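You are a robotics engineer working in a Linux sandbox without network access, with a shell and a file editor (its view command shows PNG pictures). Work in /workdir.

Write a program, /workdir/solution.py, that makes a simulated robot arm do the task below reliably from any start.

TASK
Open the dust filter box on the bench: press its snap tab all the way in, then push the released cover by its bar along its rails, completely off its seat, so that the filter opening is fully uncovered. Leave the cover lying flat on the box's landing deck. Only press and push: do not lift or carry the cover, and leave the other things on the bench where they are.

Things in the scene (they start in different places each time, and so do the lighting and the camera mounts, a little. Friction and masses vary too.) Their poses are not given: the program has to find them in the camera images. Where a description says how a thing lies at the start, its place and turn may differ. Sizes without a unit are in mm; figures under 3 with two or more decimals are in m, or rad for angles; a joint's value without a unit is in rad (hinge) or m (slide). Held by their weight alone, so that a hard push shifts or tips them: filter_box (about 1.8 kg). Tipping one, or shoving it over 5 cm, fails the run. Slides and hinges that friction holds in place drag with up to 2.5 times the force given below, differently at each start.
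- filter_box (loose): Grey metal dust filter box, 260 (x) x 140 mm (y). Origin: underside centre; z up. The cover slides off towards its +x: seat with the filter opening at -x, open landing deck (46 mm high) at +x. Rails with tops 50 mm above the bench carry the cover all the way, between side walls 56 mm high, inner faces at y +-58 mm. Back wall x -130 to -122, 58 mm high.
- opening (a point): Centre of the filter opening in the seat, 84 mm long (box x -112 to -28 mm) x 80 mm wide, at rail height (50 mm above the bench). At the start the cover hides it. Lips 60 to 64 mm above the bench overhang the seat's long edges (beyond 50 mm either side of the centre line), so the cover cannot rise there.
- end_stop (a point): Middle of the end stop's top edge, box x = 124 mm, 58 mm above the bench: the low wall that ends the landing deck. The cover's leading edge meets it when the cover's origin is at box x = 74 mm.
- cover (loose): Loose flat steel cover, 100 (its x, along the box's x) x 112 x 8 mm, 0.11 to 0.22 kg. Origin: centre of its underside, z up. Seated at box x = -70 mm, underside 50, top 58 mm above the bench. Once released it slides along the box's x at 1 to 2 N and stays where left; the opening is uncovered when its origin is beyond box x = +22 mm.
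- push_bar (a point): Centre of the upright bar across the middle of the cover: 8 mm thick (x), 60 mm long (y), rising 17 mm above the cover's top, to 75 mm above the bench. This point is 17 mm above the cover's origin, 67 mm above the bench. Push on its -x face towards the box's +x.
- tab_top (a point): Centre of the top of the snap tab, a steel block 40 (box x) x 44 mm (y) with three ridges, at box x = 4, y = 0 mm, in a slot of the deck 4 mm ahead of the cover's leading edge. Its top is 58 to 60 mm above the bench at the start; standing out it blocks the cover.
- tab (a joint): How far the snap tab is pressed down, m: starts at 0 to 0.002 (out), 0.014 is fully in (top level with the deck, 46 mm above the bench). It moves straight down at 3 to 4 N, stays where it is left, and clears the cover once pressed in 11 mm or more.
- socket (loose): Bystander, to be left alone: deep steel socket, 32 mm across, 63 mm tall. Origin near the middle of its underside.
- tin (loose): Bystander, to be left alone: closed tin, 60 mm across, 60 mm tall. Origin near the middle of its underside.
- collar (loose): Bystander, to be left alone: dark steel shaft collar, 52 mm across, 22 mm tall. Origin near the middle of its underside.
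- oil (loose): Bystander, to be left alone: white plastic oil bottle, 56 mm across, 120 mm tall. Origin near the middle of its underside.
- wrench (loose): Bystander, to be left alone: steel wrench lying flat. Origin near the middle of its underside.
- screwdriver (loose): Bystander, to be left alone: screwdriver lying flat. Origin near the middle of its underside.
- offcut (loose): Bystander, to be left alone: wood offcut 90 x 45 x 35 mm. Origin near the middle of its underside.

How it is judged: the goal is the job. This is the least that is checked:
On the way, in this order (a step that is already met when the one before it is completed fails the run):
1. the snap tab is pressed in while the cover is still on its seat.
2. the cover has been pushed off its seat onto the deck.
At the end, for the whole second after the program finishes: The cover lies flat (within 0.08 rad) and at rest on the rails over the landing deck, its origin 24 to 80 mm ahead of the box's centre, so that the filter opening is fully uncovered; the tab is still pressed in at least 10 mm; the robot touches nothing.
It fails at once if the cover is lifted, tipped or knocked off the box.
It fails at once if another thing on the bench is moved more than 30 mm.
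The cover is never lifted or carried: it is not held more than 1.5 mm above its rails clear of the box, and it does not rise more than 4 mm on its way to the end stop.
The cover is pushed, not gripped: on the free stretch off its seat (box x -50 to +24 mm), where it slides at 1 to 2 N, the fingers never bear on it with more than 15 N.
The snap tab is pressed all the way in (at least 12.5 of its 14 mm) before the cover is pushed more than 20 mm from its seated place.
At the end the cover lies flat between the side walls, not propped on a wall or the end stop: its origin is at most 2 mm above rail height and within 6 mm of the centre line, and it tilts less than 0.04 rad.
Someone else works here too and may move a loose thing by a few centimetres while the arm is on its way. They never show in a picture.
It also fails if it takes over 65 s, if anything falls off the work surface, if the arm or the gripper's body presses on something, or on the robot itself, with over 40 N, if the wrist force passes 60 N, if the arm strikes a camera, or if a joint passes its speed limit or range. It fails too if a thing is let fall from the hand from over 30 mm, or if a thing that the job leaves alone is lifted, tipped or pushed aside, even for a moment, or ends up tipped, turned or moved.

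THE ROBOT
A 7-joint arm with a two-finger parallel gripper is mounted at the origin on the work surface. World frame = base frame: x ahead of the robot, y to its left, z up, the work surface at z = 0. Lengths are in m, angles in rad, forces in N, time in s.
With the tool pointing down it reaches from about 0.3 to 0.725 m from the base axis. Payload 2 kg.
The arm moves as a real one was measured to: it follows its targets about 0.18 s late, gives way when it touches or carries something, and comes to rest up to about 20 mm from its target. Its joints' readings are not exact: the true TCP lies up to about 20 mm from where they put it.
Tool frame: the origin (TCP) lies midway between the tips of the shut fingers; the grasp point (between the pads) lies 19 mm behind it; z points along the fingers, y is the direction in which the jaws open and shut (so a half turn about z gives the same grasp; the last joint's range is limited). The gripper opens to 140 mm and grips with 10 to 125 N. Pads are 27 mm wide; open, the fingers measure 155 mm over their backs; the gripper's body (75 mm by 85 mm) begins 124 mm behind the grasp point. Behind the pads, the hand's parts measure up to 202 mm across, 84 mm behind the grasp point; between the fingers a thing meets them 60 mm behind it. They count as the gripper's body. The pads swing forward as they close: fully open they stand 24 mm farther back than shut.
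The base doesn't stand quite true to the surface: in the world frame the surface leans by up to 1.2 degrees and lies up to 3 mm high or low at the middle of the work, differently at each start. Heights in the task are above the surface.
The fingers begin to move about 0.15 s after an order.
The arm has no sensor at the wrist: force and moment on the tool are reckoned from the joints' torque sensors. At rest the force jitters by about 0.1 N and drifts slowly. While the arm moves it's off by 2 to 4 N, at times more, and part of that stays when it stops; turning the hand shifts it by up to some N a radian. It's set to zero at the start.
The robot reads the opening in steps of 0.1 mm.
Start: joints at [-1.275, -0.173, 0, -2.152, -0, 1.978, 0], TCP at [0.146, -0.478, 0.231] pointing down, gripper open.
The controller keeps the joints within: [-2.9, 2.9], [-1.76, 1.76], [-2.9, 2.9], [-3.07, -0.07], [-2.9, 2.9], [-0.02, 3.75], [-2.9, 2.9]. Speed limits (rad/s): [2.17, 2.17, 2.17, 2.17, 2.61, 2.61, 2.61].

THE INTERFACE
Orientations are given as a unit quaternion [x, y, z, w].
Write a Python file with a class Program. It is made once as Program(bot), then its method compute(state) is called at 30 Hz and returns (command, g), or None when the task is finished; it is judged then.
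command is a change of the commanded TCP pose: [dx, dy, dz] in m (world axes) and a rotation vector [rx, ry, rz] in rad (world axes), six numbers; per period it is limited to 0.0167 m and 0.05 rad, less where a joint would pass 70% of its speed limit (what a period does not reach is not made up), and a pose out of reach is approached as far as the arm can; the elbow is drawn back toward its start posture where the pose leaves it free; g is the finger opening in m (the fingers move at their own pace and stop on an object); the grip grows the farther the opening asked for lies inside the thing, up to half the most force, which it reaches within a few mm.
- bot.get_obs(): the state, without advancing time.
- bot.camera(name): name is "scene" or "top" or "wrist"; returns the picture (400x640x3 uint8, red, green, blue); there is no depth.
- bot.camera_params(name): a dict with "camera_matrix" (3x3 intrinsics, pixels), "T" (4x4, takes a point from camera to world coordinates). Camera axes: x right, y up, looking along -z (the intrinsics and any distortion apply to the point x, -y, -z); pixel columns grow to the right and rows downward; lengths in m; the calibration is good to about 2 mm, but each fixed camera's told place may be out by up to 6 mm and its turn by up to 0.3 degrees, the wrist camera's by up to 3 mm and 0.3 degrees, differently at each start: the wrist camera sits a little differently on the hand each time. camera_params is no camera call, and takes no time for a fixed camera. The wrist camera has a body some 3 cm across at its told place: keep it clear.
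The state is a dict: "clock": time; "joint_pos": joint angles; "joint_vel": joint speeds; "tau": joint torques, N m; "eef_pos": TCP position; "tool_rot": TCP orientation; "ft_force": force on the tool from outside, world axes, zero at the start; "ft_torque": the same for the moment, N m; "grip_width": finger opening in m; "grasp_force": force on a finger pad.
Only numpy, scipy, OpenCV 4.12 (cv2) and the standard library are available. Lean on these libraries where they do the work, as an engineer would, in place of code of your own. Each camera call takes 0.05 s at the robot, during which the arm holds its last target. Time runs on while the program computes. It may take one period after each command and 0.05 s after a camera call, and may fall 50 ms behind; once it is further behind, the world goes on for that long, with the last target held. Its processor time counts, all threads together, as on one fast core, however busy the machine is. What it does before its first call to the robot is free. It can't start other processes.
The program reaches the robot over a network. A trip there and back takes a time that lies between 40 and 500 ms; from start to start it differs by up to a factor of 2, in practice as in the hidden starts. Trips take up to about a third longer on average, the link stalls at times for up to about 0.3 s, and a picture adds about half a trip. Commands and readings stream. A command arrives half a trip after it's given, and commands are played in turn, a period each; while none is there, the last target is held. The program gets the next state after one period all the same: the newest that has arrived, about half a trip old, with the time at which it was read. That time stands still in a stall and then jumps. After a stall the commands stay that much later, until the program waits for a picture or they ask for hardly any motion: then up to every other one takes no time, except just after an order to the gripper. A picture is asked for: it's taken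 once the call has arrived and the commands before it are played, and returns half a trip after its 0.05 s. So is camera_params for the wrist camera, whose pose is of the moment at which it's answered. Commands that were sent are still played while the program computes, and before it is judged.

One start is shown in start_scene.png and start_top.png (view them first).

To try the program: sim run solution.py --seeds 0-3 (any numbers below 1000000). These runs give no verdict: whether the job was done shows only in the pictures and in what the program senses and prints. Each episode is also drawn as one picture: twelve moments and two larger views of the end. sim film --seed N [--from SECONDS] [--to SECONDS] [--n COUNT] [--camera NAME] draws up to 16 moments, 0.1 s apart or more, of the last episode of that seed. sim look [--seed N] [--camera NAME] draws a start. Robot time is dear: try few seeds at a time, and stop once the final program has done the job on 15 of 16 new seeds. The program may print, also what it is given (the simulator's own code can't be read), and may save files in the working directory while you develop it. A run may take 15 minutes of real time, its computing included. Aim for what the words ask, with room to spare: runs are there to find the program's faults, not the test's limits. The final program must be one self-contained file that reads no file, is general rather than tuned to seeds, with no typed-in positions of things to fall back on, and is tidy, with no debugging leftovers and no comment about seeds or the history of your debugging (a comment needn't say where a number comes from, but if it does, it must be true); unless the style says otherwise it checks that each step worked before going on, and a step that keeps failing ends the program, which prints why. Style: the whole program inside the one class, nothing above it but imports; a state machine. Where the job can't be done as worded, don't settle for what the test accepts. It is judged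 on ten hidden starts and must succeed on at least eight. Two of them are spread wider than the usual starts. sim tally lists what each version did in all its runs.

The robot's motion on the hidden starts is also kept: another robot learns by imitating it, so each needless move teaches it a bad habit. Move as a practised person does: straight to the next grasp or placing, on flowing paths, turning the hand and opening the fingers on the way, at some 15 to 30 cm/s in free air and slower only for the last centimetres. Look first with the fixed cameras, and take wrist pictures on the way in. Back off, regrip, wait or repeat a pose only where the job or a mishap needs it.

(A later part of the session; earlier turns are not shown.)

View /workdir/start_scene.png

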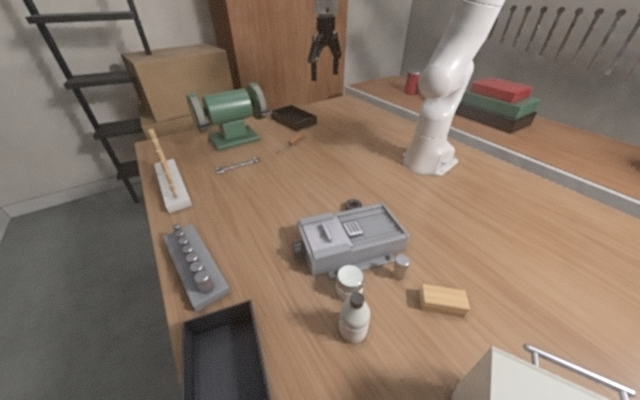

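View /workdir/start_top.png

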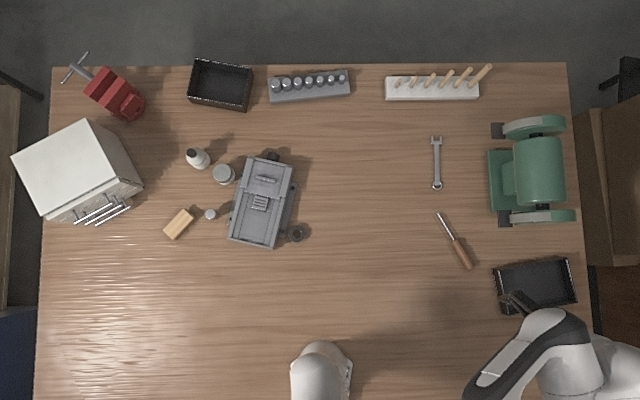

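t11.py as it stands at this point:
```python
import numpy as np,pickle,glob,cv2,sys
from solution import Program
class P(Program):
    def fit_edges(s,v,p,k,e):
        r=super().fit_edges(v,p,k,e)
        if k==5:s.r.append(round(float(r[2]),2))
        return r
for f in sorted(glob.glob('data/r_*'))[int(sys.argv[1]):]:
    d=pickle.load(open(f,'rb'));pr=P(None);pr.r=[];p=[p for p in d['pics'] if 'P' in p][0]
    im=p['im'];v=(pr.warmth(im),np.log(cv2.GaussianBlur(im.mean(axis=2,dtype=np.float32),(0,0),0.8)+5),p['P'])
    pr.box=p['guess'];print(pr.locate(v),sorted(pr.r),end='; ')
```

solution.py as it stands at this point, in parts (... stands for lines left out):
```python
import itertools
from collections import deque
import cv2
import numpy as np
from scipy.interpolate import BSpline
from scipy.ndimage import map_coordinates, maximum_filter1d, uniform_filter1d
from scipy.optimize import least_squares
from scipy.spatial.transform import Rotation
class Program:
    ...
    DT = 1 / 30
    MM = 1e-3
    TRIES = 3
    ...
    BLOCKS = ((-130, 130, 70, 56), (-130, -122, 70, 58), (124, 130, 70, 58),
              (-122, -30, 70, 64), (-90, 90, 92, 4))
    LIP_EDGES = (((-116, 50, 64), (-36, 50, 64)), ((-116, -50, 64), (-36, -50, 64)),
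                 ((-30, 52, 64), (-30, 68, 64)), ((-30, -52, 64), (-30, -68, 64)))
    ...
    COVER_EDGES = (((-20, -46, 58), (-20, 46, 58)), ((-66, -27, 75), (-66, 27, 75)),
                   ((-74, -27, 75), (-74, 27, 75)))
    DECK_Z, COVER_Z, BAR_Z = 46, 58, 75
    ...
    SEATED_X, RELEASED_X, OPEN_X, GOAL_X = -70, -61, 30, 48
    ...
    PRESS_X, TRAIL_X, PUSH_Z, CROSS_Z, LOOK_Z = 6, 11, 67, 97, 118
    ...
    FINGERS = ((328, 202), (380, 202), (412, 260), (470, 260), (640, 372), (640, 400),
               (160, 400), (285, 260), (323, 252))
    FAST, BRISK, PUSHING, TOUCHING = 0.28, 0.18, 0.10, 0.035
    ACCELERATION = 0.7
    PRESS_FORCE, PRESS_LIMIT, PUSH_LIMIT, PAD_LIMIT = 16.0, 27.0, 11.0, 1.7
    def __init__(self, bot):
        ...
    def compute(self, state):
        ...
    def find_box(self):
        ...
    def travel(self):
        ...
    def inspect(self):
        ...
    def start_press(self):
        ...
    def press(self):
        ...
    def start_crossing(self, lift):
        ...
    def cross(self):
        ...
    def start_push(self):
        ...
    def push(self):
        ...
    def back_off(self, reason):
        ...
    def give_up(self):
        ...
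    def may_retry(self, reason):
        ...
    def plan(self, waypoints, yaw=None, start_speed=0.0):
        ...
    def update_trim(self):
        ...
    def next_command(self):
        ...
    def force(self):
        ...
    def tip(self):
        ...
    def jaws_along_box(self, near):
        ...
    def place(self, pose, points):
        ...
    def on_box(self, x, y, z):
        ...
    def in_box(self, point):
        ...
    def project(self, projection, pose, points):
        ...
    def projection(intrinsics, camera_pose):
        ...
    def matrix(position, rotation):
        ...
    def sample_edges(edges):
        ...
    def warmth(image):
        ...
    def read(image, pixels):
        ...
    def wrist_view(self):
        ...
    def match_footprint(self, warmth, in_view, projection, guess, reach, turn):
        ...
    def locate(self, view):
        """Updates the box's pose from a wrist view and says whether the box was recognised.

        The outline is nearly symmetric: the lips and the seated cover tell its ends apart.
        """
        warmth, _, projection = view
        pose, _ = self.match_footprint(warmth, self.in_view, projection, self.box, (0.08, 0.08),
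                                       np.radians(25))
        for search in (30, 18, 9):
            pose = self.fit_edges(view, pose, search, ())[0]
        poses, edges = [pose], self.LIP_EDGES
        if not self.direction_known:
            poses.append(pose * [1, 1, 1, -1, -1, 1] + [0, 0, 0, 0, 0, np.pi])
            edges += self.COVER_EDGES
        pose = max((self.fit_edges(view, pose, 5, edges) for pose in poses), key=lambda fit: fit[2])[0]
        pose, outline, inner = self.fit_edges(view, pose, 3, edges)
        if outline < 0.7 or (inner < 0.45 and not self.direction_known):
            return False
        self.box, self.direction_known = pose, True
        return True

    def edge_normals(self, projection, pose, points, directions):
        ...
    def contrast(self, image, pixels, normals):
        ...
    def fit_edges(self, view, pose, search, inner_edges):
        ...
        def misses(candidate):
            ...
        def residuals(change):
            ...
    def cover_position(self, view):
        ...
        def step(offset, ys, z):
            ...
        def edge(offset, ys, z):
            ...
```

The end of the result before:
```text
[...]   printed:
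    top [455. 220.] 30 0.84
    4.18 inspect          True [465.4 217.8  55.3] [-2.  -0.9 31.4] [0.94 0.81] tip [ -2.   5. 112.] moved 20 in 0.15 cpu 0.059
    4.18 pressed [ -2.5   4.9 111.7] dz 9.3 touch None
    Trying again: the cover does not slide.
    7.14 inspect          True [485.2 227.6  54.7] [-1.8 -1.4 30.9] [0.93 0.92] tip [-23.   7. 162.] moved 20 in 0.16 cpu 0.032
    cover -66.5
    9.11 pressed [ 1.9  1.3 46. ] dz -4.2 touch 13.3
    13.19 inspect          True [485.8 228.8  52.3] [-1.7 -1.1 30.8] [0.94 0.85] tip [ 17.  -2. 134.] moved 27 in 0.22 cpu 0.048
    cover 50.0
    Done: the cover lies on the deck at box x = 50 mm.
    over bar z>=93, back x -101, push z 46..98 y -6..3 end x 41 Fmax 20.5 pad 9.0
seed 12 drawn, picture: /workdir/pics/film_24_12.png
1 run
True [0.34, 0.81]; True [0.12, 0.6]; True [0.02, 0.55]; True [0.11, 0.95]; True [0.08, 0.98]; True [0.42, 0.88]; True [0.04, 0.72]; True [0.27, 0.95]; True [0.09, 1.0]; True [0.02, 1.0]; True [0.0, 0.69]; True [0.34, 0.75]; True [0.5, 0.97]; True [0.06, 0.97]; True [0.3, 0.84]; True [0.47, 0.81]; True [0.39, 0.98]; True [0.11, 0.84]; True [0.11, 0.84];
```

```bash
cd /workdir; python - <<'E'
s=open('solution.py').read()
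a=s.index("        poses, edges = [pose], self.LIP_EDGES");b=s.index("        self.box, self.direction_known = pose, True")
s=s[:a]+'''        edges = self.LIP_EDGES if self.direction_known else self.LIP_EDGES + self.COVER_EDGES
        turned = pose * [1, 1, 1, -1, -1, 1] + [0, 0, 0, 0, 0, np.pi]
        pose, _, support = self.fit_edges(view, pose, 5, edges)
        if not self.direction_known:
            turned, _, turned_support = self.fit_edges(view, turned, 5, edges)
            if abs(support - turned_support) < 0.15:
                return False
            if turned_support > support:
                pose = turned
        pose, outline, _ = self.fit_edges(view, pose, 3, edges)
        if outline < 0.7:
            return False
'''+s[b:]
open('solution.py','w').write(s)
E
python t11.py 0; echo; python - <<'E'
import numpy as np,pickle,glob,cv2
from solution import Program
pr=Program(None);p=pickle.load(open(sorted(glob.glob('data/s_*'))[0],'rb'))['top_p'];P=pr.projection(p['camera_matrix'],p['T']);R=[]
for f in sorted(glob.glob('looks/*')):
    w=pr.warmth(cv2.imread(f)[...,::-1]);g=np.array([.55,0,0,0,0,0])
    b,s=pr.match_footprint(w,1,P,g,(.25,.42),np.pi/2)
    u=pr.project(P,b,np.array([[0,0,50.]]))[0];cv2.circle(w,tuple(u.astype(int)),55,float(np.percentile(w,70)),-1)
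    R.append((s,pr.match_footprint(w,1,P,g,(.25,.42),np.pi/2)[1]))
print(np.min(R,0),np.max(R,0))
E
cat solution.py; awk 'length>105' solution.py
```

```text
True [0.34, 0.81]; True [0.12, 0.6]; True [0.02, 0.55]; True [0.11, 0.95]; True [0.08, 0.98]; True [0.42, 0.88]; True [0.04, 0.72]; True [0.27, 0.95]; True [0.09, 1.0]; True [0.02, 1.0]; True [0.0, 0.69]; True [0.34, 0.75]; True [0.5, 0.97]; True [0.06, 0.97]; True [0.3, 0.84]; True [0.47, 0.81]; True [0.39, 0.98]; True [0.11, 0.84]; True [0.11, 0.84]; 
[0.75619173 0.07168292] [0.8806653  0.35214713]
import itertools
from collections import deque

import cv2
import numpy as np
from scipy.interpolate import BSpline
from scipy.ndimage import map_coordinates, maximum_filter1d, uniform_filter1d
from scipy.optimize import least_squares
from scipy.spatial.transform import Rotation


class Program:
    """Opens the dust filter box with shut fingers: presses the tab, then pushes the cover's bar.

    A state machine in which each state is a method that returns the next state:

        find_box -> travel -> inspect -> press -> cross -> push -> travel -> inspect -> end

    A step that fails backs off to inspect, which carries on from what it sees.
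    A box pose is (x, y, z, roll, pitch, yaw) in the world; points on the box are in mm.
    """

    DT = 1 / 30
    MM = 1e-3
    TRIES = 3

    # The blocks that make the box's outline: x from, x to, half width, height.
    BLOCKS = ((-130, 130, 70, 56), (-130, -122, 70, 58), (124, 130, 70, 58),
              (-122, -30, 70, 64), (-90, 90, 92, 4))
    LIP_EDGES = (((-116, 50, 64), (-36, 50, 64)), ((-116, -50, 64), (-36, -50, 64)),
                 ((-30, 52, 64), (-30, 68, 64)), ((-30, -52, 64), (-30, -68, 64)))
    # The seated cover's leading edge and the long top edges of its bar.
    COVER_EDGES = (((-20, -46, 58), (-20, 46, 58)), ((-66, -27, 75), (-66, 27, 75)),
                   ((-74, -27, 75), (-74, 27, 75)))
    DECK_Z, COVER_Z, BAR_Z = 46, 58, 75
    # Places of the cover's origin: seated, past the tab's edge, opening clear, aimed for.
    SEATED_X, RELEASED_X, OPEN_X, GOAL_X = -70, -61, 30, 48
    # Places of the fingertips. When pushing they trail the cover's origin by TRAIL_X.
    PRESS_X, TRAIL_X, PUSH_Z, CROSS_Z, LOOK_Z = 6, 11, 67, 97, 118

    # The part of a wrist picture that the shut fingers may hide, in pixels.
    FINGERS = ((328, 202), (380, 202), (412, 260), (470, 260), (640, 372), (640, 400),
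               (160, 400), (285, 260), (323, 252))

    FAST, BRISK, PUSHING, TOUCHING = 0.28, 0.18, 0.10, 0.035
    ACCELERATION = 0.7
    PRESS_FORCE, PRESS_LIMIT, PUSH_LIMIT, PAD_LIMIT = 16.0, 27.0, 11.0, 1.7

    def __init__(self, bot):
        self.bot = bot
        self.state = self.find_box
        self.failures = {}
        self.obs = None
        self.readings = deque(maxlen=4)
        self.force_zero = np.zeros(3)

        self.box = None
        self.direction_known = False
        self.cover_x = self.SEATED_X
        self.touch_z = None
        self.presses = 0
        self.pushed = False

        # Poses of the hand are (x, y, z, yaw); it always points down.
        self.reference = self.commanded = None
        self.path = deque()
        self.overdue = 0.0
        self.recent = deque(maxlen=20)
        self.trim = np.zeros(3)

        self.mount = self.intrinsics = self.half_trip = None
        self.in_view = np.zeros((400, 640), np.uint8)
        self.in_view[5:-5, 5:-5] = 1
        cv2.fillPoly(self.in_view, [np.array(self.FINGERS)], 0)
        self.corners = [np.array(list(itertools.product((x0, x1), (-y, y), (0, z))), float)
                        for x0, x1, y, z in self.BLOCKS]
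        self.block_edges = self.sample_edges(
            [(a, b) for corners in self.corners for a, b in itertools.combinations(corners, 2)
             if np.count_nonzero(a - b) == 1 and a[2] == b[2]])

    def compute(self, state):
        self.obs = state
        if self.reference is None:
            heading = Rotation.from_quat(state["tool_rot"]).apply([1, 0, 0])
            self.reference = np.r_[state["eef_pos"], np.arctan2(heading[1], heading[0])]
            self.commanded = self.reference.copy()
        if not self.readings or state["clock"] > self.readings[-1]["clock"]:
            self.readings.append(state)
            self.update_trim()
        while self.state is not None:
            previous, self.state = self.state, self.state()
            if self.state == previous:
                return self.next_command(), 0.0
        return None

    # ---- states ----

    def find_box(self):
        """Finds the box with the top camera and sets off for a point above its tab."""
        image = self.bot.camera("top")
        camera = self.bot.camera_params("top")
        bench = np.array([0.55, 0, 0, 0, 0, 0])
        box, score = self.match_footprint(
            self.warmth(image), 1, self.projection(camera["camera_matrix"], camera["T"]),
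            bench, (0.25, 0.42), np.pi / 2)
        if score < 0.6:
            return self.find_box if self.may_retry("the top camera does not see the box") else None
        self.box = box
        asked = self.bot.get_obs()["clock"]
        camera = self.bot.camera_params("wrist")
        self.obs = self.bot.get_obs()
        self.half_trip = (self.obs["clock"] - asked) / 2
        self.intrinsics = camera["camera_matrix"]
        self.mount = np.linalg.solve(
            self.matrix(self.obs["eef_pos"], Rotation.from_quat(self.obs["tool_rot"])), camera["T"])

        start, goal = self.reference[:3], self.on_box(self.PRESS_X, 0, self.LOOK_Z)
        middle = (start + goal) / 2
        middle[:2] *= max(1.0, 0.43 / np.linalg.norm(middle[:2]))
        middle[2] = start[2]
        bearing = np.arctan2(goal[1], goal[0])
        self.plan([(middle, self.FAST), (goal + [0, 0, 0.07], self.FAST),
                   (goal + [0, 0, 0.03], self.BRISK), (goal, 0.14)],
                  self.jaws_along_box((self.reference[3] + bearing) / 2))
        return self.travel

    def travel(self):
        return self.travel if self.path else self.inspect

    def inspect(self):
        """Finds the box and its cover with the wrist camera and chooses what is left to do."""
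        view = self.wrist_view()
        if not self.locate(view):
            return self.back_off("the wrist camera does not see the box")
        if self.pushed:
            self.cover_x = self.cover_position(view)
        if self.cover_x > self.OPEN_X:
            print(f"Done: the cover lies on the deck at box x = {self.cover_x:.0f} mm.")
            return None
        if self.cover_x > self.RELEASED_X:
            if not self.may_retry("the cover stopped short"):
                return None
            return self.start_crossing([])
        if np.linalg.norm(self.in_box(self.reference[:3])[:2] - (self.PRESS_X, 0)) > 35:
            if not self.may_retry("the box has been moved"):
                return None
            self.plan([(self.on_box(self.PRESS_X, 0, self.CROSS_Z + 8), 0.08)],
                      self.jaws_along_box(self.reference[3]), start_speed=0.08)
            return self.travel
        return self.start_press()

    def start_press(self):
        self.cover_x = self.SEATED_X
        self.force_zero = self.force()
        self.touch_z = None
        self.presses += 1
        self.plan([(self.on_box(self.PRESS_X, 0, z), speed) for z, speed in
                   ((92, 0.14), (72, 0.09), (58, self.TOUCHING), (-20, self.TOUCHING))],
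                  self.jaws_along_box(self.reference[3]), start_speed=0.14)
        return self.press

    def press(self):
        """Presses until the fingers stand still under a force well above the tab's drag.

        The tab is in if they stop at deck height and have sunk its stroke since first touching.
        A repeated press shows no stroke if the one before it got the tab in.
        """
        z = self.tip()[2]
        if self.touch_z is None and self.obs["grasp_force"] > 0.5:
            self.touch_z = self.in_box(self.readings[-2]["eef_pos"])[2]
        load = self.force()[2] - self.force_zero[2]
        still = np.ptp([reading["eef_pos"][2] for reading in self.readings]) < 0.5 * self.MM
        stroke = 0 if self.touch_z is None else self.touch_z - z
        above_deck = z - self.DECK_Z
        sunk = (stroke > 8 and abs(above_deck) < 12) or (self.presses > 1 and abs(above_deck) < 6)
        if load > self.PRESS_FORCE and still and sunk:
            self.box[2] += above_deck * self.MM
            x, y, _ = self.in_box(self.reference[:3])
            return self.start_crossing([(self.on_box(x, y, self.DECK_Z), self.FAST),
                                        (self.on_box(x, y, self.BAR_Z), self.BRISK)])
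        if load > self.PRESS_LIMIT or not self.path:
            return self.back_off("the tab was not felt to go in")
        return self.press

    def start_crossing(self, lift):
        """Plans an arc over the bar, after the waypoints that lift the fingers off the tab."""
        behind = self.cover_x - self.TRAIL_X - 18
        x = self.in_box(self.reference[:3])[0]
        self.plan(lift + [(self.on_box(x - 10, 0, self.CROSS_Z), self.BRISK),
                          (self.on_box(behind + 6, 0, self.CROSS_Z), self.BRISK),
                          (self.on_box(behind, 0, self.BAR_Z + 13), 0.06)], start_speed=self.BRISK)
        return self.cross

    def cross(self):
        if not self.path and self.tip()[0] < self.cover_x + 10:
            return self.start_push()
        if self.overdue > 2:
            return self.back_off("the fingers do not get behind the bar")
        return self.cross

    def start_push(self):
        contact = self.cover_x - self.TRAIL_X
        end = self.GOAL_X - self.TRAIL_X + 6
        self.pushed = True
        self.force_zero = self.force()
        self.plan([(self.on_box(x, 0, self.PUSH_Z), speed) for x, speed in
                   ((contact - 19, 0.08), (contact - 4, 0.06), (contact + 15, self.PUSHING),
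                    (end - 5, self.PUSHING), (end, 0.0))], start_speed=0.06)
        return self.push

    def push(self):
        """Slides the cover to the middle of the deck, then leaves the bar backwards and up."""
        load = np.linalg.norm(self.force() - self.force_zero)
        # A blocked cover drags the box along at little force; the pads feel that before the wrist.
        blocked = min(reading["grasp_force"] for reading in self.readings) > self.PAD_LIMIT
        if blocked or load > self.PUSH_LIMIT or self.overdue > 2:
            return self.back_off("the cover does not slide")
        if self.path or self.tip()[0] < self.GOAL_X - self.TRAIL_X - 22:
            return self.push
        x = self.in_box(self.reference[:3])[0]
        self.plan([(self.on_box(x - 25, 0, self.PUSH_Z), 0.12),
                   (self.on_box(x - 32, 0, self.CROSS_Z), self.BRISK),
                   (self.on_box(x - 32, 0, self.LOOK_Z + 20), 0.0)])
        return self.travel

    def back_off(self, reason):
        """Takes the load off the fingers and rises, to look again or to give up."""
        x, y, z = self.tip()
        self.reference = np.r_[self.on_box(x - 3, y, z + 3), self.reference[3]]
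        self.plan([(self.on_box(x - 8, y, max(z, self.LOOK_Z) + 10), self.BRISK),
                   (self.on_box(self.PRESS_X, 0, self.LOOK_Z + 45), 0.0)])
        return self.travel if self.may_retry(reason) else self.give_up

    def give_up(self):
        return self.give_up if self.overdue < 0.5 else None

    def may_retry(self, reason):
        self.failures[reason] = self.failures.get(reason, 0) + 1
        allowed = self.failures[reason] < self.TRIES
        print(f"{'Trying again' if allowed else 'Giving up'}: {reason}.")
        return allowed

    # ---- motion ----

    def plan(self, waypoints, yaw=None, start_speed=0.0):
        """Lays a smooth path from the reference past (point, speed) waypoints to the last one."""
        points = np.array([self.reference[:3]] + [point for point, _ in waypoints])
        limits = [waypoints[0][1]] + [speed for _, speed in waypoints]
        end_speed, limits[-1] = limits[-1], max(limits[-2:])
        degree = min(2, len(waypoints))
        knots = np.r_[[0] * degree, np.linspace(0, 1, len(points) - degree + 1), [1] * degree]
        spline = BSpline(knots, np.c_[points, limits], degree)(np.linspace(0, 1, 200))
        curve, speed = spline[:, :3], spline[:, 3]
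        chords = np.diff(curve, axis=0)
        steps = np.linalg.norm(chords, axis=1) + 1e-9
        bend = np.linalg.norm(np.diff(chords / steps[:, None], axis=0), axis=1) / steps[1:]
        speed[1:-1] = np.minimum(speed[1:-1], np.sqrt(self.ACCELERATION / (bend + 1e-6)))
        speed[0], speed[-1] = start_speed, end_speed
        gain = 2 * self.ACCELERATION * np.r_[0, np.cumsum(steps)]
        speed = np.sqrt(np.min(speed ** 2 + np.abs(gain[:, None] - gain), axis=1))
        times = np.r_[0, np.cumsum(2 * steps / (speed[1:] + speed[:-1]))]
        share = np.linspace(0, 1, int(np.ceil(times[-1] / self.DT)) + 1)[1:]
        turn = 0.0 if yaw is None else yaw - self.reference[3]
        self.path = deque(np.column_stack(
            [np.interp(share * times[-1], times, axis) for axis in curve.T]
            + [self.reference[3] + turn * share ** 2 * (3 - 2 * share)]))
        self.overdue = 0.0

    def update_trim(self):
        """Integrates away the arm's steady offset from its target.

        Only straying outside the span of the recent references counts, so lag is no error.
        """
        if len(self.recent) < self.recent.maxlen or self.obs["grasp_force"] > 1:
            return
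        recent, tip = self.in_box(np.array(self.recent)), self.tip()
        error = np.clip(tip, recent.min(axis=0), recent.max(axis=0)) - tip
        step = self.place(self.box, 2.0 * self.DT * np.clip(error, -6, 6)) - self.box[:3]
        self.trim = np.clip(self.trim + step, -0.02, 0.02)

    def next_command(self):
        radius = np.linalg.norm(self.reference[:2])
        if self.path:
            self.reference = self.path.popleft()
        else:
            self.overdue += self.DT
        self.recent.append(self.reference[:3])
        # The hand dips while it is drawn toward the base and rides high while it reaches out.
        outward = (np.linalg.norm(self.reference[:2]) - radius) / self.DT
        lift = -0.045 * np.clip(outward, -0.12, 0.12)
        step = self.reference + np.r_[self.trim, 0] + [0, 0, lift, 0] - self.commanded
        step[:3] /= max(1.0, np.linalg.norm(step[:3]) / 0.015)
        step[3] = np.clip(step[3], -0.048, 0.048)
        self.commanded += step
        return np.r_[step[:3], 0, 0, step[3]]

    def force(self):
        return np.mean([reading["ft_force"] for reading in self.readings], axis=0)

    def tip(self):
        return self.in_box(self.obs["eef_pos"])

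    def jaws_along_box(self, near):
        """The hand's yaw nearest to a given one at which the jaws shut along the box's length."""
        return near + (self.box[5] - near) % np.pi - np.pi / 2

    # ---- geometry ----

    def place(self, pose, points):
        return Rotation.from_euler("xyz", pose[3:]).apply(np.multiply(points, self.MM)) + pose[:3]

    def on_box(self, x, y, z):
        return self.place(self.box, (x, y, z))

    def in_box(self, point):
        return Rotation.from_euler("xyz", self.box[3:]).inv().apply(point - self.box[:3]) / self.MM

    def project(self, projection, pose, points):
        pixels = self.place(pose, points) @ projection[:, :3].T + projection[:, 3]
        return pixels[:, :2] / pixels[:, 2:]

    @staticmethod
    def projection(intrinsics, camera_pose):
        return intrinsics @ np.diag([1, -1, -1]) @ np.linalg.inv(camera_pose)[:3]

    @staticmethod
    def matrix(position, rotation):
        return np.r_[np.c_[rotation.as_matrix(), position], [[0, 0, 0, 1]]]

    @staticmethod
    def sample_edges(edges):
        """Points about 5 mm apart along straight edges, and the edge's direction at each."""
        points, directions = [], []
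        for a, b in np.array(edges, float):
            length = np.linalg.norm(b - a)
            for along in np.arange(3, length - 2, 5):
                points.append(a + (b - a) * along / length)
                directions.append((b - a) / length)
        return np.array(points), np.array(directions)

    # ---- vision ----

    @staticmethod
    def warmth(image):
        """Red against blue: high on the wooden bench, near zero on grey metal."""
        red, _, blue = cv2.split(cv2.GaussianBlur(image.astype(np.float32), (0, 0), 0.8))
        return (red - blue) / (red + blue + 10)

    @staticmethod
    def read(image, pixels):
        return map_coordinates(image, [pixels[..., 1], pixels[..., 0]], order=1, mode="nearest")

    def wrist_view(self):
        """A wrist picture as (warmth, log brightness, projection), taken on the move.

        The hand's pose is interpolated to the moment of the picture. A stall of the link
        leaves that moment in doubt, so the picture is then taken once more.
        """
        for _ in range(2):
            before = self.bot.get_obs()
            image = self.bot.camera("wrist")
            self.obs = self.bot.get_obs()
            span = self.obs["clock"] - before["clock"]
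            self.recent.extend([self.reference[:3]] * int(span / self.DT))
            if 0 < span < 3 * self.half_trip + 0.17:
                break
        taken = span - 0.05 - min(self.half_trip, (span - 0.05) / 3)
        readings = [self.readings[0], before, self.obs]
        times = [reading["clock"] - before["clock"] for reading in readings]
        turns = Rotation.from_quat([reading["tool_rot"] for reading in readings])
        motion = np.c_[[reading["eef_pos"] for reading in readings],
                       (turns * turns[1].inv()).as_rotvec()]
        moment = np.polyval(np.polyfit(times, motion, 2), taken)
        hand = self.matrix(moment[:3], Rotation.from_rotvec(moment[3:]) * turns[1])
        grey = cv2.GaussianBlur(image.mean(axis=2, dtype=np.float32), (0, 0), 0.8)
        return (self.warmth(image), np.log(grey + 5),
                self.projection(self.intrinsics, hand @ self.mount))

    def match_footprint(self, warmth, in_view, projection, guess, reach, turn):
        """Slides and turns the box's footprint over a plan of the grey things around a guess."""
        cell, half = 0.005, 34
        cells = np.round(np.array(reach) / cell).astype(int) + half
        x0, y0 = guess[:2] - cells * cell
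        to_image = projection @ [[cell, 0, x0], [0, cell, y0], [0, 0, guess[2] + 0.05], [0, 0, 1]]
        wood = np.percentile(warmth[::4, ::4], 70)
        grey = (np.clip(2 - 4 * warmth / wood, -1, 1) * in_view).astype(np.float32)
        plan = cv2.warpPerspective(grey, to_image, tuple(2 * cells + 1),
                                   flags=cv2.INTER_LINEAR | cv2.WARP_INVERSE_MAP)
        u, v = np.meshgrid(*[np.arange(-half, half + 1) * cell] * 2)
        best, best_score = None, -np.inf
        for yaw in guess[5] + np.arange(-turn, turn + 1e-6, np.radians(5)):
            x = np.abs(u * np.cos(yaw) + v * np.sin(yaw))
            y = np.abs(v * np.cos(yaw) - u * np.sin(yaw))
            inside = ((x < 0.13) & (y < 0.07)) | ((x < 0.09) & (y < 0.085))
            around = (x < 0.15) & (y < 0.105) & ~inside
            template = (0.6 * inside / inside.sum() - 0.4 * around / around.sum()).astype(np.float32)
            _, score, _, (i, j) = cv2.minMaxLoc(cv2.matchTemplate(plan, template, cv2.TM_CCORR))
            if score > best_score:
                best = np.r_[x0 + (i + half) * cell, y0 + (j + half) * cell, guess[2:5], yaw]
                best_score = score
        return best, best_score

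    def locate(self, view):
        """Updates the box's pose from a wrist view and says whether the box was recognised.

        The outline is nearly symmetric: the lips and the seated cover tell its ends apart.
        """
        warmth, _, projection = view
        pose, _ = self.match_footprint(warmth, self.in_view, projection, self.box, (0.08, 0.08),
                                       np.radians(25))
        for search in (30, 18, 9):
            pose = self.fit_edges(view, pose, search, ())[0]
        edges = self.LIP_EDGES if self.direction_known else self.LIP_EDGES + self.COVER_EDGES
        turned = pose * [1, 1, 1, -1, -1, 1] + [0, 0, 0, 0, 0, np.pi]
        pose, _, support = self.fit_edges(view, pose, 5, edges)
        if not self.direction_known:
            turned, _, turned_support = self.fit_edges(view, turned, 5, edges)
            if abs(support - turned_support) < 0.15:
                return False
            if turned_support > support:
                pose = turned
        pose, outline, _ = self.fit_edges(view, pose, 3, edges)
        if outline < 0.7:
            return False
        self.box, self.direction_known = pose, True
        return True

    def edge_normals(self, projection, pose, points, directions):
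        pixels = self.project(projection, pose, points)
        along = self.project(projection, pose, points + directions) - pixels
        return pixels, along[:, ::-1] * [1, -1] / np.linalg.norm(along, axis=1)[:, None]

    def contrast(self, image, pixels, normals):
        return self.read(image, pixels + 0.8 * normals) - self.read(image, pixels - 0.8 * normals)

    def fit_edges(self, view, pose, search, inner_edges):
        """One round of fitting the model's edges to those within `search` pixels in the picture.

        Returns the pose and the shares of the outline and of the inner edges that agree with it.
        """
        warmth, brightness, projection = view
        solid = np.zeros(warmth.shape, np.uint8)
        for corners in self.corners:
            hull = cv2.convexHull(np.round(16 * self.project(projection, pose, corners)).astype(np.int32))
            cv2.fillConvexPoly(solid, hull, 1, shift=4)
        groups = [(warmth, self.block_edges)]
        if inner_edges:
            groups.append((brightness, self.sample_edges(inner_edges)))

        offsets = np.linspace(-search, search, 41)
        rows = []
        for group, (image, (points, directions)) in enumerate(groups):
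            pixels, normals = self.edge_normals(projection, pose, points, directions)
            keep = self.read(self.in_view, pixels) > 0
            if group == 0:
                outward = -self.contrast(solid.astype(np.float32), pixels, 2.1 * normals)
                keep &= np.abs(outward) > 0.9
                normals *= np.sign(outward)[:, None]
            points, pixels, normals = points[keep], pixels[keep], normals[keep]
            strength = self.contrast(image, pixels[:, None] + offsets[:, None] * normals[:, None],
                                     normals[:, None])
            strength = np.abs(strength) if group else strength
            rows.append(np.c_[points, pixels + offsets[strength.argmax(axis=1), None] * normals, normals,
                              strength.max(axis=1) > (0.03, 0.05)[group], np.full(len(points), group)])
        points, targets, normals, found, group = np.hsplit(np.concatenate(rows), [3, 5, 7, 8])
        found, group = found[:, 0] > 0, group[:, 0]
        if found.sum() < 40:
            return pose, 0.0, 0.0

        def misses(candidate):
            return np.sum((self.project(projection, candidate, points) - targets) * normals, axis=1)

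        def residuals(change):
            tilt = (pose + change)[3:5]
            return np.r_[misses(pose + change)[found], tilt / 0.02]

        pose = pose + least_squares(residuals, np.zeros(6), loss="soft_l1", f_scale=search / 6,
                                    x_scale=[0.01] * 3 + [0.03] * 3, max_nfev=8, ftol=1e-3).x
        agree = found & (np.abs(misses(pose)) < 1.5)
        return (pose, *(agree[group == g].sum() / max(1, np.sum(group == g)) for g in (0, 1)))

    def cover_position(self, view):
        """The box x at which the cover's ends and its bar show as edges with plain steel between.

        The ends are sought over the rails, clear of the tab's and the filter's own edges.
        """
        _, brightness, projection = view
        places = np.arange(self.SEATED_X - 4, 78, 0.5)

        def step(offset, ys, z):
            points = np.array(list(itertools.product(places + offset, ys, [z])))
            pixels, normals = self.edge_normals(projection, self.box, points, np.array([0, 1, 0]))
            seen = self.read(self.in_view, pixels).reshape(len(places), -1)
            steps = self.contrast(brightness, pixels, normals).reshape(seen.shape)
            return np.abs(np.sum(steps * seen, axis=1)) / np.maximum(seen.sum(axis=1), 1)

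        def edge(offset, ys, z):
            return maximum_filter1d(np.clip(step(offset, ys, z), 0.005, 0.2), 5)

        rails, middle = (-48, -46, -44, -42, 42, 44, 46, 48), (-24, -12, 0, 12, 24)
        ends = edge(50, rails, self.COVER_Z) * edge(-50, rails, self.COVER_Z)
        bar = np.sqrt(edge(4, middle, self.BAR_Z) * edge(-4, middle, self.BAR_Z))
        clutter = sum(uniform_filter1d(step(offset, middle, self.COVER_Z), 50) for offset in (-30, 30))
        score = ends * bar / (clutter + 0.03) ** 2
        return places[np.argmax(score)]
            hull = cv2.convexHull(np.round(16 * self.project(projection, pose, corners)).astype(np.int32))
```

```bash
cd /workdir; python - <<'E'
s=open('solution.py').read()
def rep(a,b):
    global s
    assert a in s,a
    s=s.replace(a,b)
rep('''        bench = np.array([0.55, 0, 0, 0, 0, 0])
''','')
rep("            bench, (0.25, 0.42), np.pi / 2)\n        if score < 0.6:","            np.r_[self.SEARCH_CENTRE, np.zeros(4)], self.SEARCH_REACH, np.pi / 2)\n        if score < 0.52:")
rep('''    # The part of a wrist''','''    # The stretch of bench that the top camera searches, in m.
    SEARCH_CENTRE, SEARCH_REACH = (0.55, 0.0), (0.25, 0.42)
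    # The part of a wrist''')
rep('''            hull = cv2.convexHull(np.round(16 * self.project(projection, pose, corners)).astype(np.int32))
            cv2.fillConvexPoly(solid, hull, 1, shift=4)
''','''            sixteenths = np.round(16 * self.project(projection, pose, corners)).astype(np.int32)
            cv2.fillConvexPoly(solid, cv2.convexHull(sixteenths), 1, shift=4)
''')
rep("    FAST, BRISK, PUSHING","    # Speeds in m/s, acceleration in m/s^2, forces in N.\n    FAST, BRISK, PUSHING")
open('solution.py','w').write(s)
E
sim run solution.py --seeds 2000-2007
```

```text
seed 2000: ran (10.43 s, 0.05 s of it while the program computed)
  peaks (forces smoothed over 0.04 s; joint_speed as a share of its limit): {'wrist_N': 20.84, 'joint_speed': 0.23}
  printed:
    Done: the cover lies on the deck at box x = 50 mm.
seed 2001: ran (10.65 s)
  peaks (forces smoothed over 0.04 s; joint_speed as a share of its limit): {'wrist_N': 19.59, 'joint_speed': 0.35}
  printed:
    Done: the cover lies on the deck at box x = 49 mm.
seed 2002: ran (10.79 s)
  peaks (forces smoothed over 0.04 s; joint_speed as a share of its limit): {'wrist_N': 19.11, 'joint_speed': 0.28}
  printed:
    Done: the cover lies on the deck at box x = 51 mm.
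seed 2003: ran (10.89 s)
  peaks (forces smoothed over 0.04 s; joint_speed as a share of its limit): {'wrist_N': 22.05, 'joint_speed': 0.34}
  printed:
    Done: the cover lies on the deck at box x = 48 mm.
seed 2004: ran (10.61 s, 0.05 s of it while the program computed)
  peaks (forces smoothed over 0.04 s; joint_speed as a share of its limit): {'wrist_N': 17.81, 'joint_speed': 0.35}
  printed:
    Done: the cover lies on the deck at box x = 42 mm.
seed 2005: ran (10.72 s, 0.05 s of it while the program computed)
  peaks (forces smoothed over 0.04 s; joint_speed as a share of its limit): {'wrist_N': 22.39, 'joint_speed': 0.36}
  printed:
    Done: the cover lies on the deck at box x = 45 mm.
seed 2006: ran (10.91 s)
  peaks (forces smoothed over 0.04 s; joint_speed as a share of its limit): {'wrist_N': 20.98, 'joint_speed': 0.25}
  printed:
    Done: the cover lies on the deck at box x = 53 mm.
seed 2007: ran (10.12 s, 0.05 s of it while the program computed)
  peaks (forces smoothed over 0.04 s; joint_speed as a share of its limit): {'wrist_N': 23.15, 'joint_speed': 0.2}
  printed:
    Done: the cover lies on the deck at box x = 48 mm.
seed 2000 drawn, picture: /workdir/pics/film_32_2000.png
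seed 2001 drawn, picture: /workdir/pics/film_32_2001.png
seed 2002 drawn, picture: /workdir/pics/film_32_2002.png
seed 2003 drawn, picture: /workdir/pics/film_32_2003.png
seed 2004 drawn, picture: /workdir/pics/film_32_2004.png
seed 2005 drawn, picture: /workdir/pics/film_32_2005.png
seed 2006 drawn, picture: /workdir/pics/film_32_2006.png
seed 2007 drawn, picture: /workdir/pics/film_32_2007.png
8 run
```

```bash
cd /workdir; sim run solution.py --seeds 2008-2015 | grep -v drawn; python - <<'E'
import cv2,glob,numpy as np
F=sorted(glob.glob('pics/film_*_20[01]?.png'),key=lambda f:f[-8:]);o=[cv2.resize(cv2.imread(f)[675:,:600],(480,370)) for f in F]
cv2.imwrite('m.png',np.vstack([np.hstack(o[i:i+4]) for i in range(0,16,4)]))
E
sim film --seed 2003 --from 3 --to 9.8 --n 16 --camera wrist
```

View /workdir/m.png

```text
seed 2008: ran (10.92 s, 0.05 s of it while the program computed)
  peaks (forces smoothed over 0.04 s; joint_speed as a share of its limit): {'wrist_N': 21.98, 'joint_speed': 0.28}
  printed:
    Done: the cover lies on the deck at box x = 53 mm.
seed 2009: ran (11.42 s, 0.06 s of it while the program computed)
  peaks (forces smoothed over 0.04 s; joint_speed as a share of its limit): {'wrist_N': 20.87, 'joint_speed': 0.21}
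  printed:
    Done: the cover lies on the deck at box x = 58 mm.
seed 2010: ran (11.57 s)
  peaks (forces smoothed over 0.04 s; joint_speed as a share of its limit): {'wrist_N': 25.57, 'joint_speed': 0.27}
  printed:
    Done: the cover lies on the deck at box x = 62 mm.
seed 2011: ran (10.99 s, 0.05 s of it while the program computed)
  peaks (forces smoothed over 0.04 s; joint_speed as a share of its limit): {'wrist_N': 24.57, 'joint_speed': 0.28}
  printed:
    Done: the cover lies on the deck at box x = 54 mm.
seed 2012: ran (9.72 s, 0.05 s of it while the program computed)
  peaks (forces smoothed over 0.04 s; joint_speed as a share of its limit): {'wrist_N': 26.25, 'joint_speed': 0.19}
  printed:
    Done: the cover lies on the deck at box x = 46 mm.
seed 2013: ran (10.53 s, 0.05 s of it while the program computed)
  peaks (forces smoothed over 0.04 s; joint_speed as a share of its limit): {'wrist_N': 22.8, 'joint_speed': 0.32}
  printed:
    Done: the cover lies on the deck at box x = 50 mm.
seed 2014: ran (10.88 s, 0.11 s of it while the program computed)
  peaks (forces smoothed over 0.04 s; joint_speed as a share of its limit): {'wrist_N': 19.83, 'joint_speed': 0.28}
  printed:
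    Done: the cover lies on the deck at box x = 54 mm.
seed 2015: ran (10.62 s)
  peaks (forces smoothed over 0.04 s; joint_speed as a share of its limit): {'wrist_N': 19.91, 'joint_speed': 0.46}
  printed:
    Done: the cover lies on the deck at box x = 46 mm.
8 run
picture: /workdir/pics/part_0_2003.png
```

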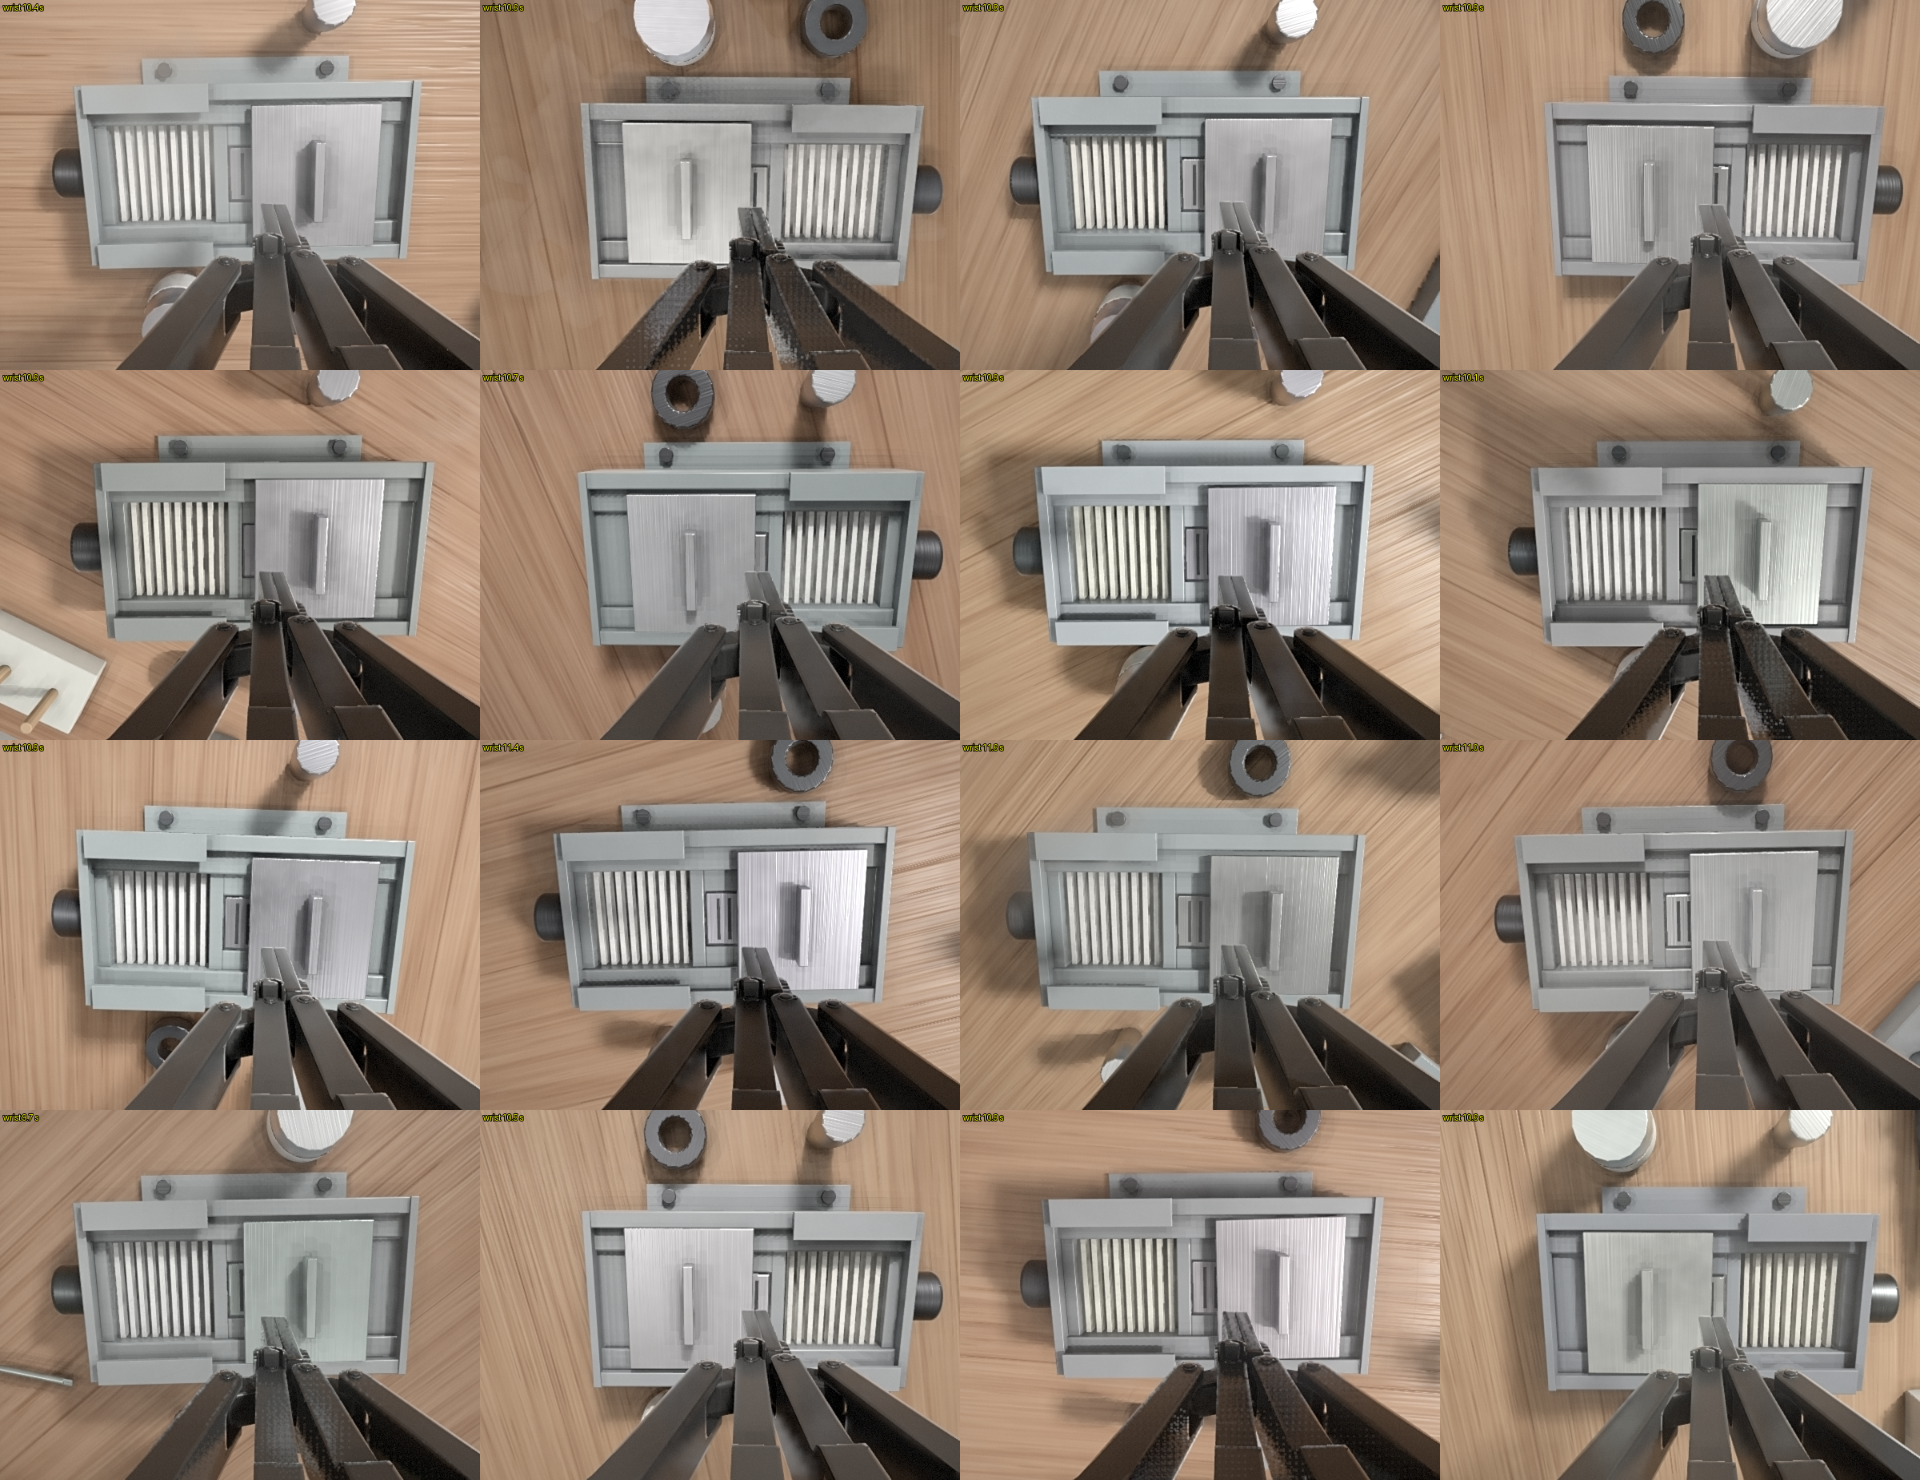

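View /workdir/pics/part_0_2003.png

```bash
cd /workdir; sim tally; rm -f f[a-d].py t[0-9]*.py probe*.py dev.py m.png m2.png; ls
```

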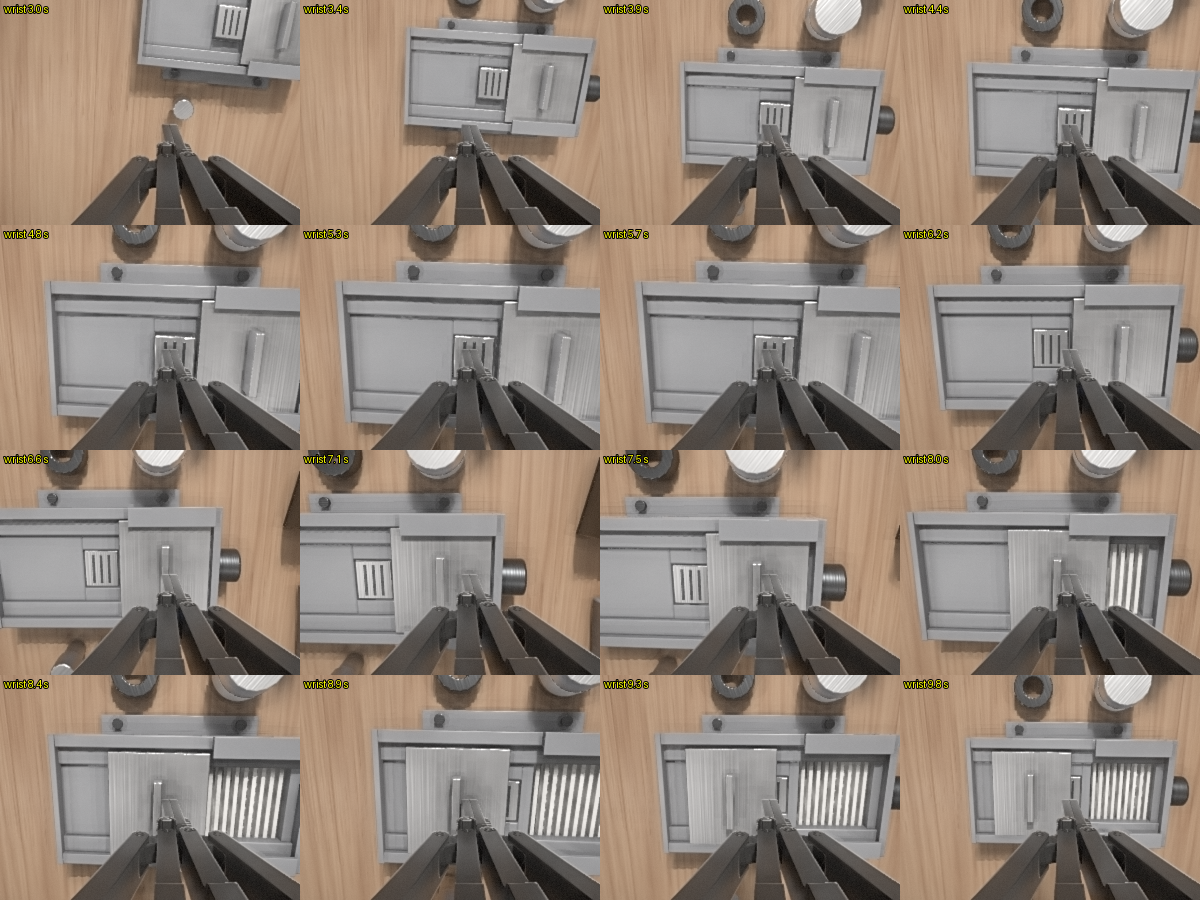

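```text
version 1, probe0.py: 2 runs, on seeds 0-1; peak wrist force 0 N, highest fall 0 mm, largest shift of a thing to be left alone 0 mm
version 2, probe1.py: 3 runs, on seeds 0-2; peak wrist force 1 N, highest fall 0 mm, largest shift of a thing to be left alone 0 mm
version 3, dev.py: 1 runs, on seeds 0; peak wrist force 23 N, highest fall 0 mm, largest shift of a thing to be left alone 0 mm
version 4, dev.py: 2 runs, on seeds 1,116; peak wrist force 26 N, highest fall 0 mm, largest shift of a thing to be left alone 0 mm
version 5, dev.py: 4 runs, on seeds 3-5,116; peak wrist force 25 N, highest fall 0 mm, largest shift of a thing to be left alone 0 mm
version 6, dev.py: 6 runs, on seeds 6-7,105,116,130,135; peak wrist force 26 N, highest fall 0 mm, largest shift of a thing to be left alone 0 mm
version 7, fa.py: 2 runs, on seeds 8-9; peak wrist force 23 N, highest fall 0 mm, largest shift of a thing to be left alone 0 mm
version 8, fb.py: 1 runs, on seeds 10; peak wrist force 35 N, highest fall 0 mm, largest shift of a thing to be left alone 0 mm
version 9, fc.py: 1 runs, on seeds 11; peak wrist force 33 N, highest fall 0 mm, largest shift of a thing to be left alone 0 mm
version 10, fd.py: 1 runs, on seeds 12; peak wrist force 23 N, highest fall 0 mm, largest shift of a thing to be left alone 0 mm
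version 11, fd.py: 1 runs, on seeds 12; peak wrist force 19 N, highest fall 0 mm, largest shift of a thing to be left alone 0 mm
version 12, solution.py as it stands: 16 runs, on seeds 2000-2015; peak wrist force 26 N, highest fall 0 mm, largest shift of a thing to be left alone 0 mm
data
dev_tail.py
looks
ov.py
pics
show.py
solution.py
start_scene.png
start_top.png
```

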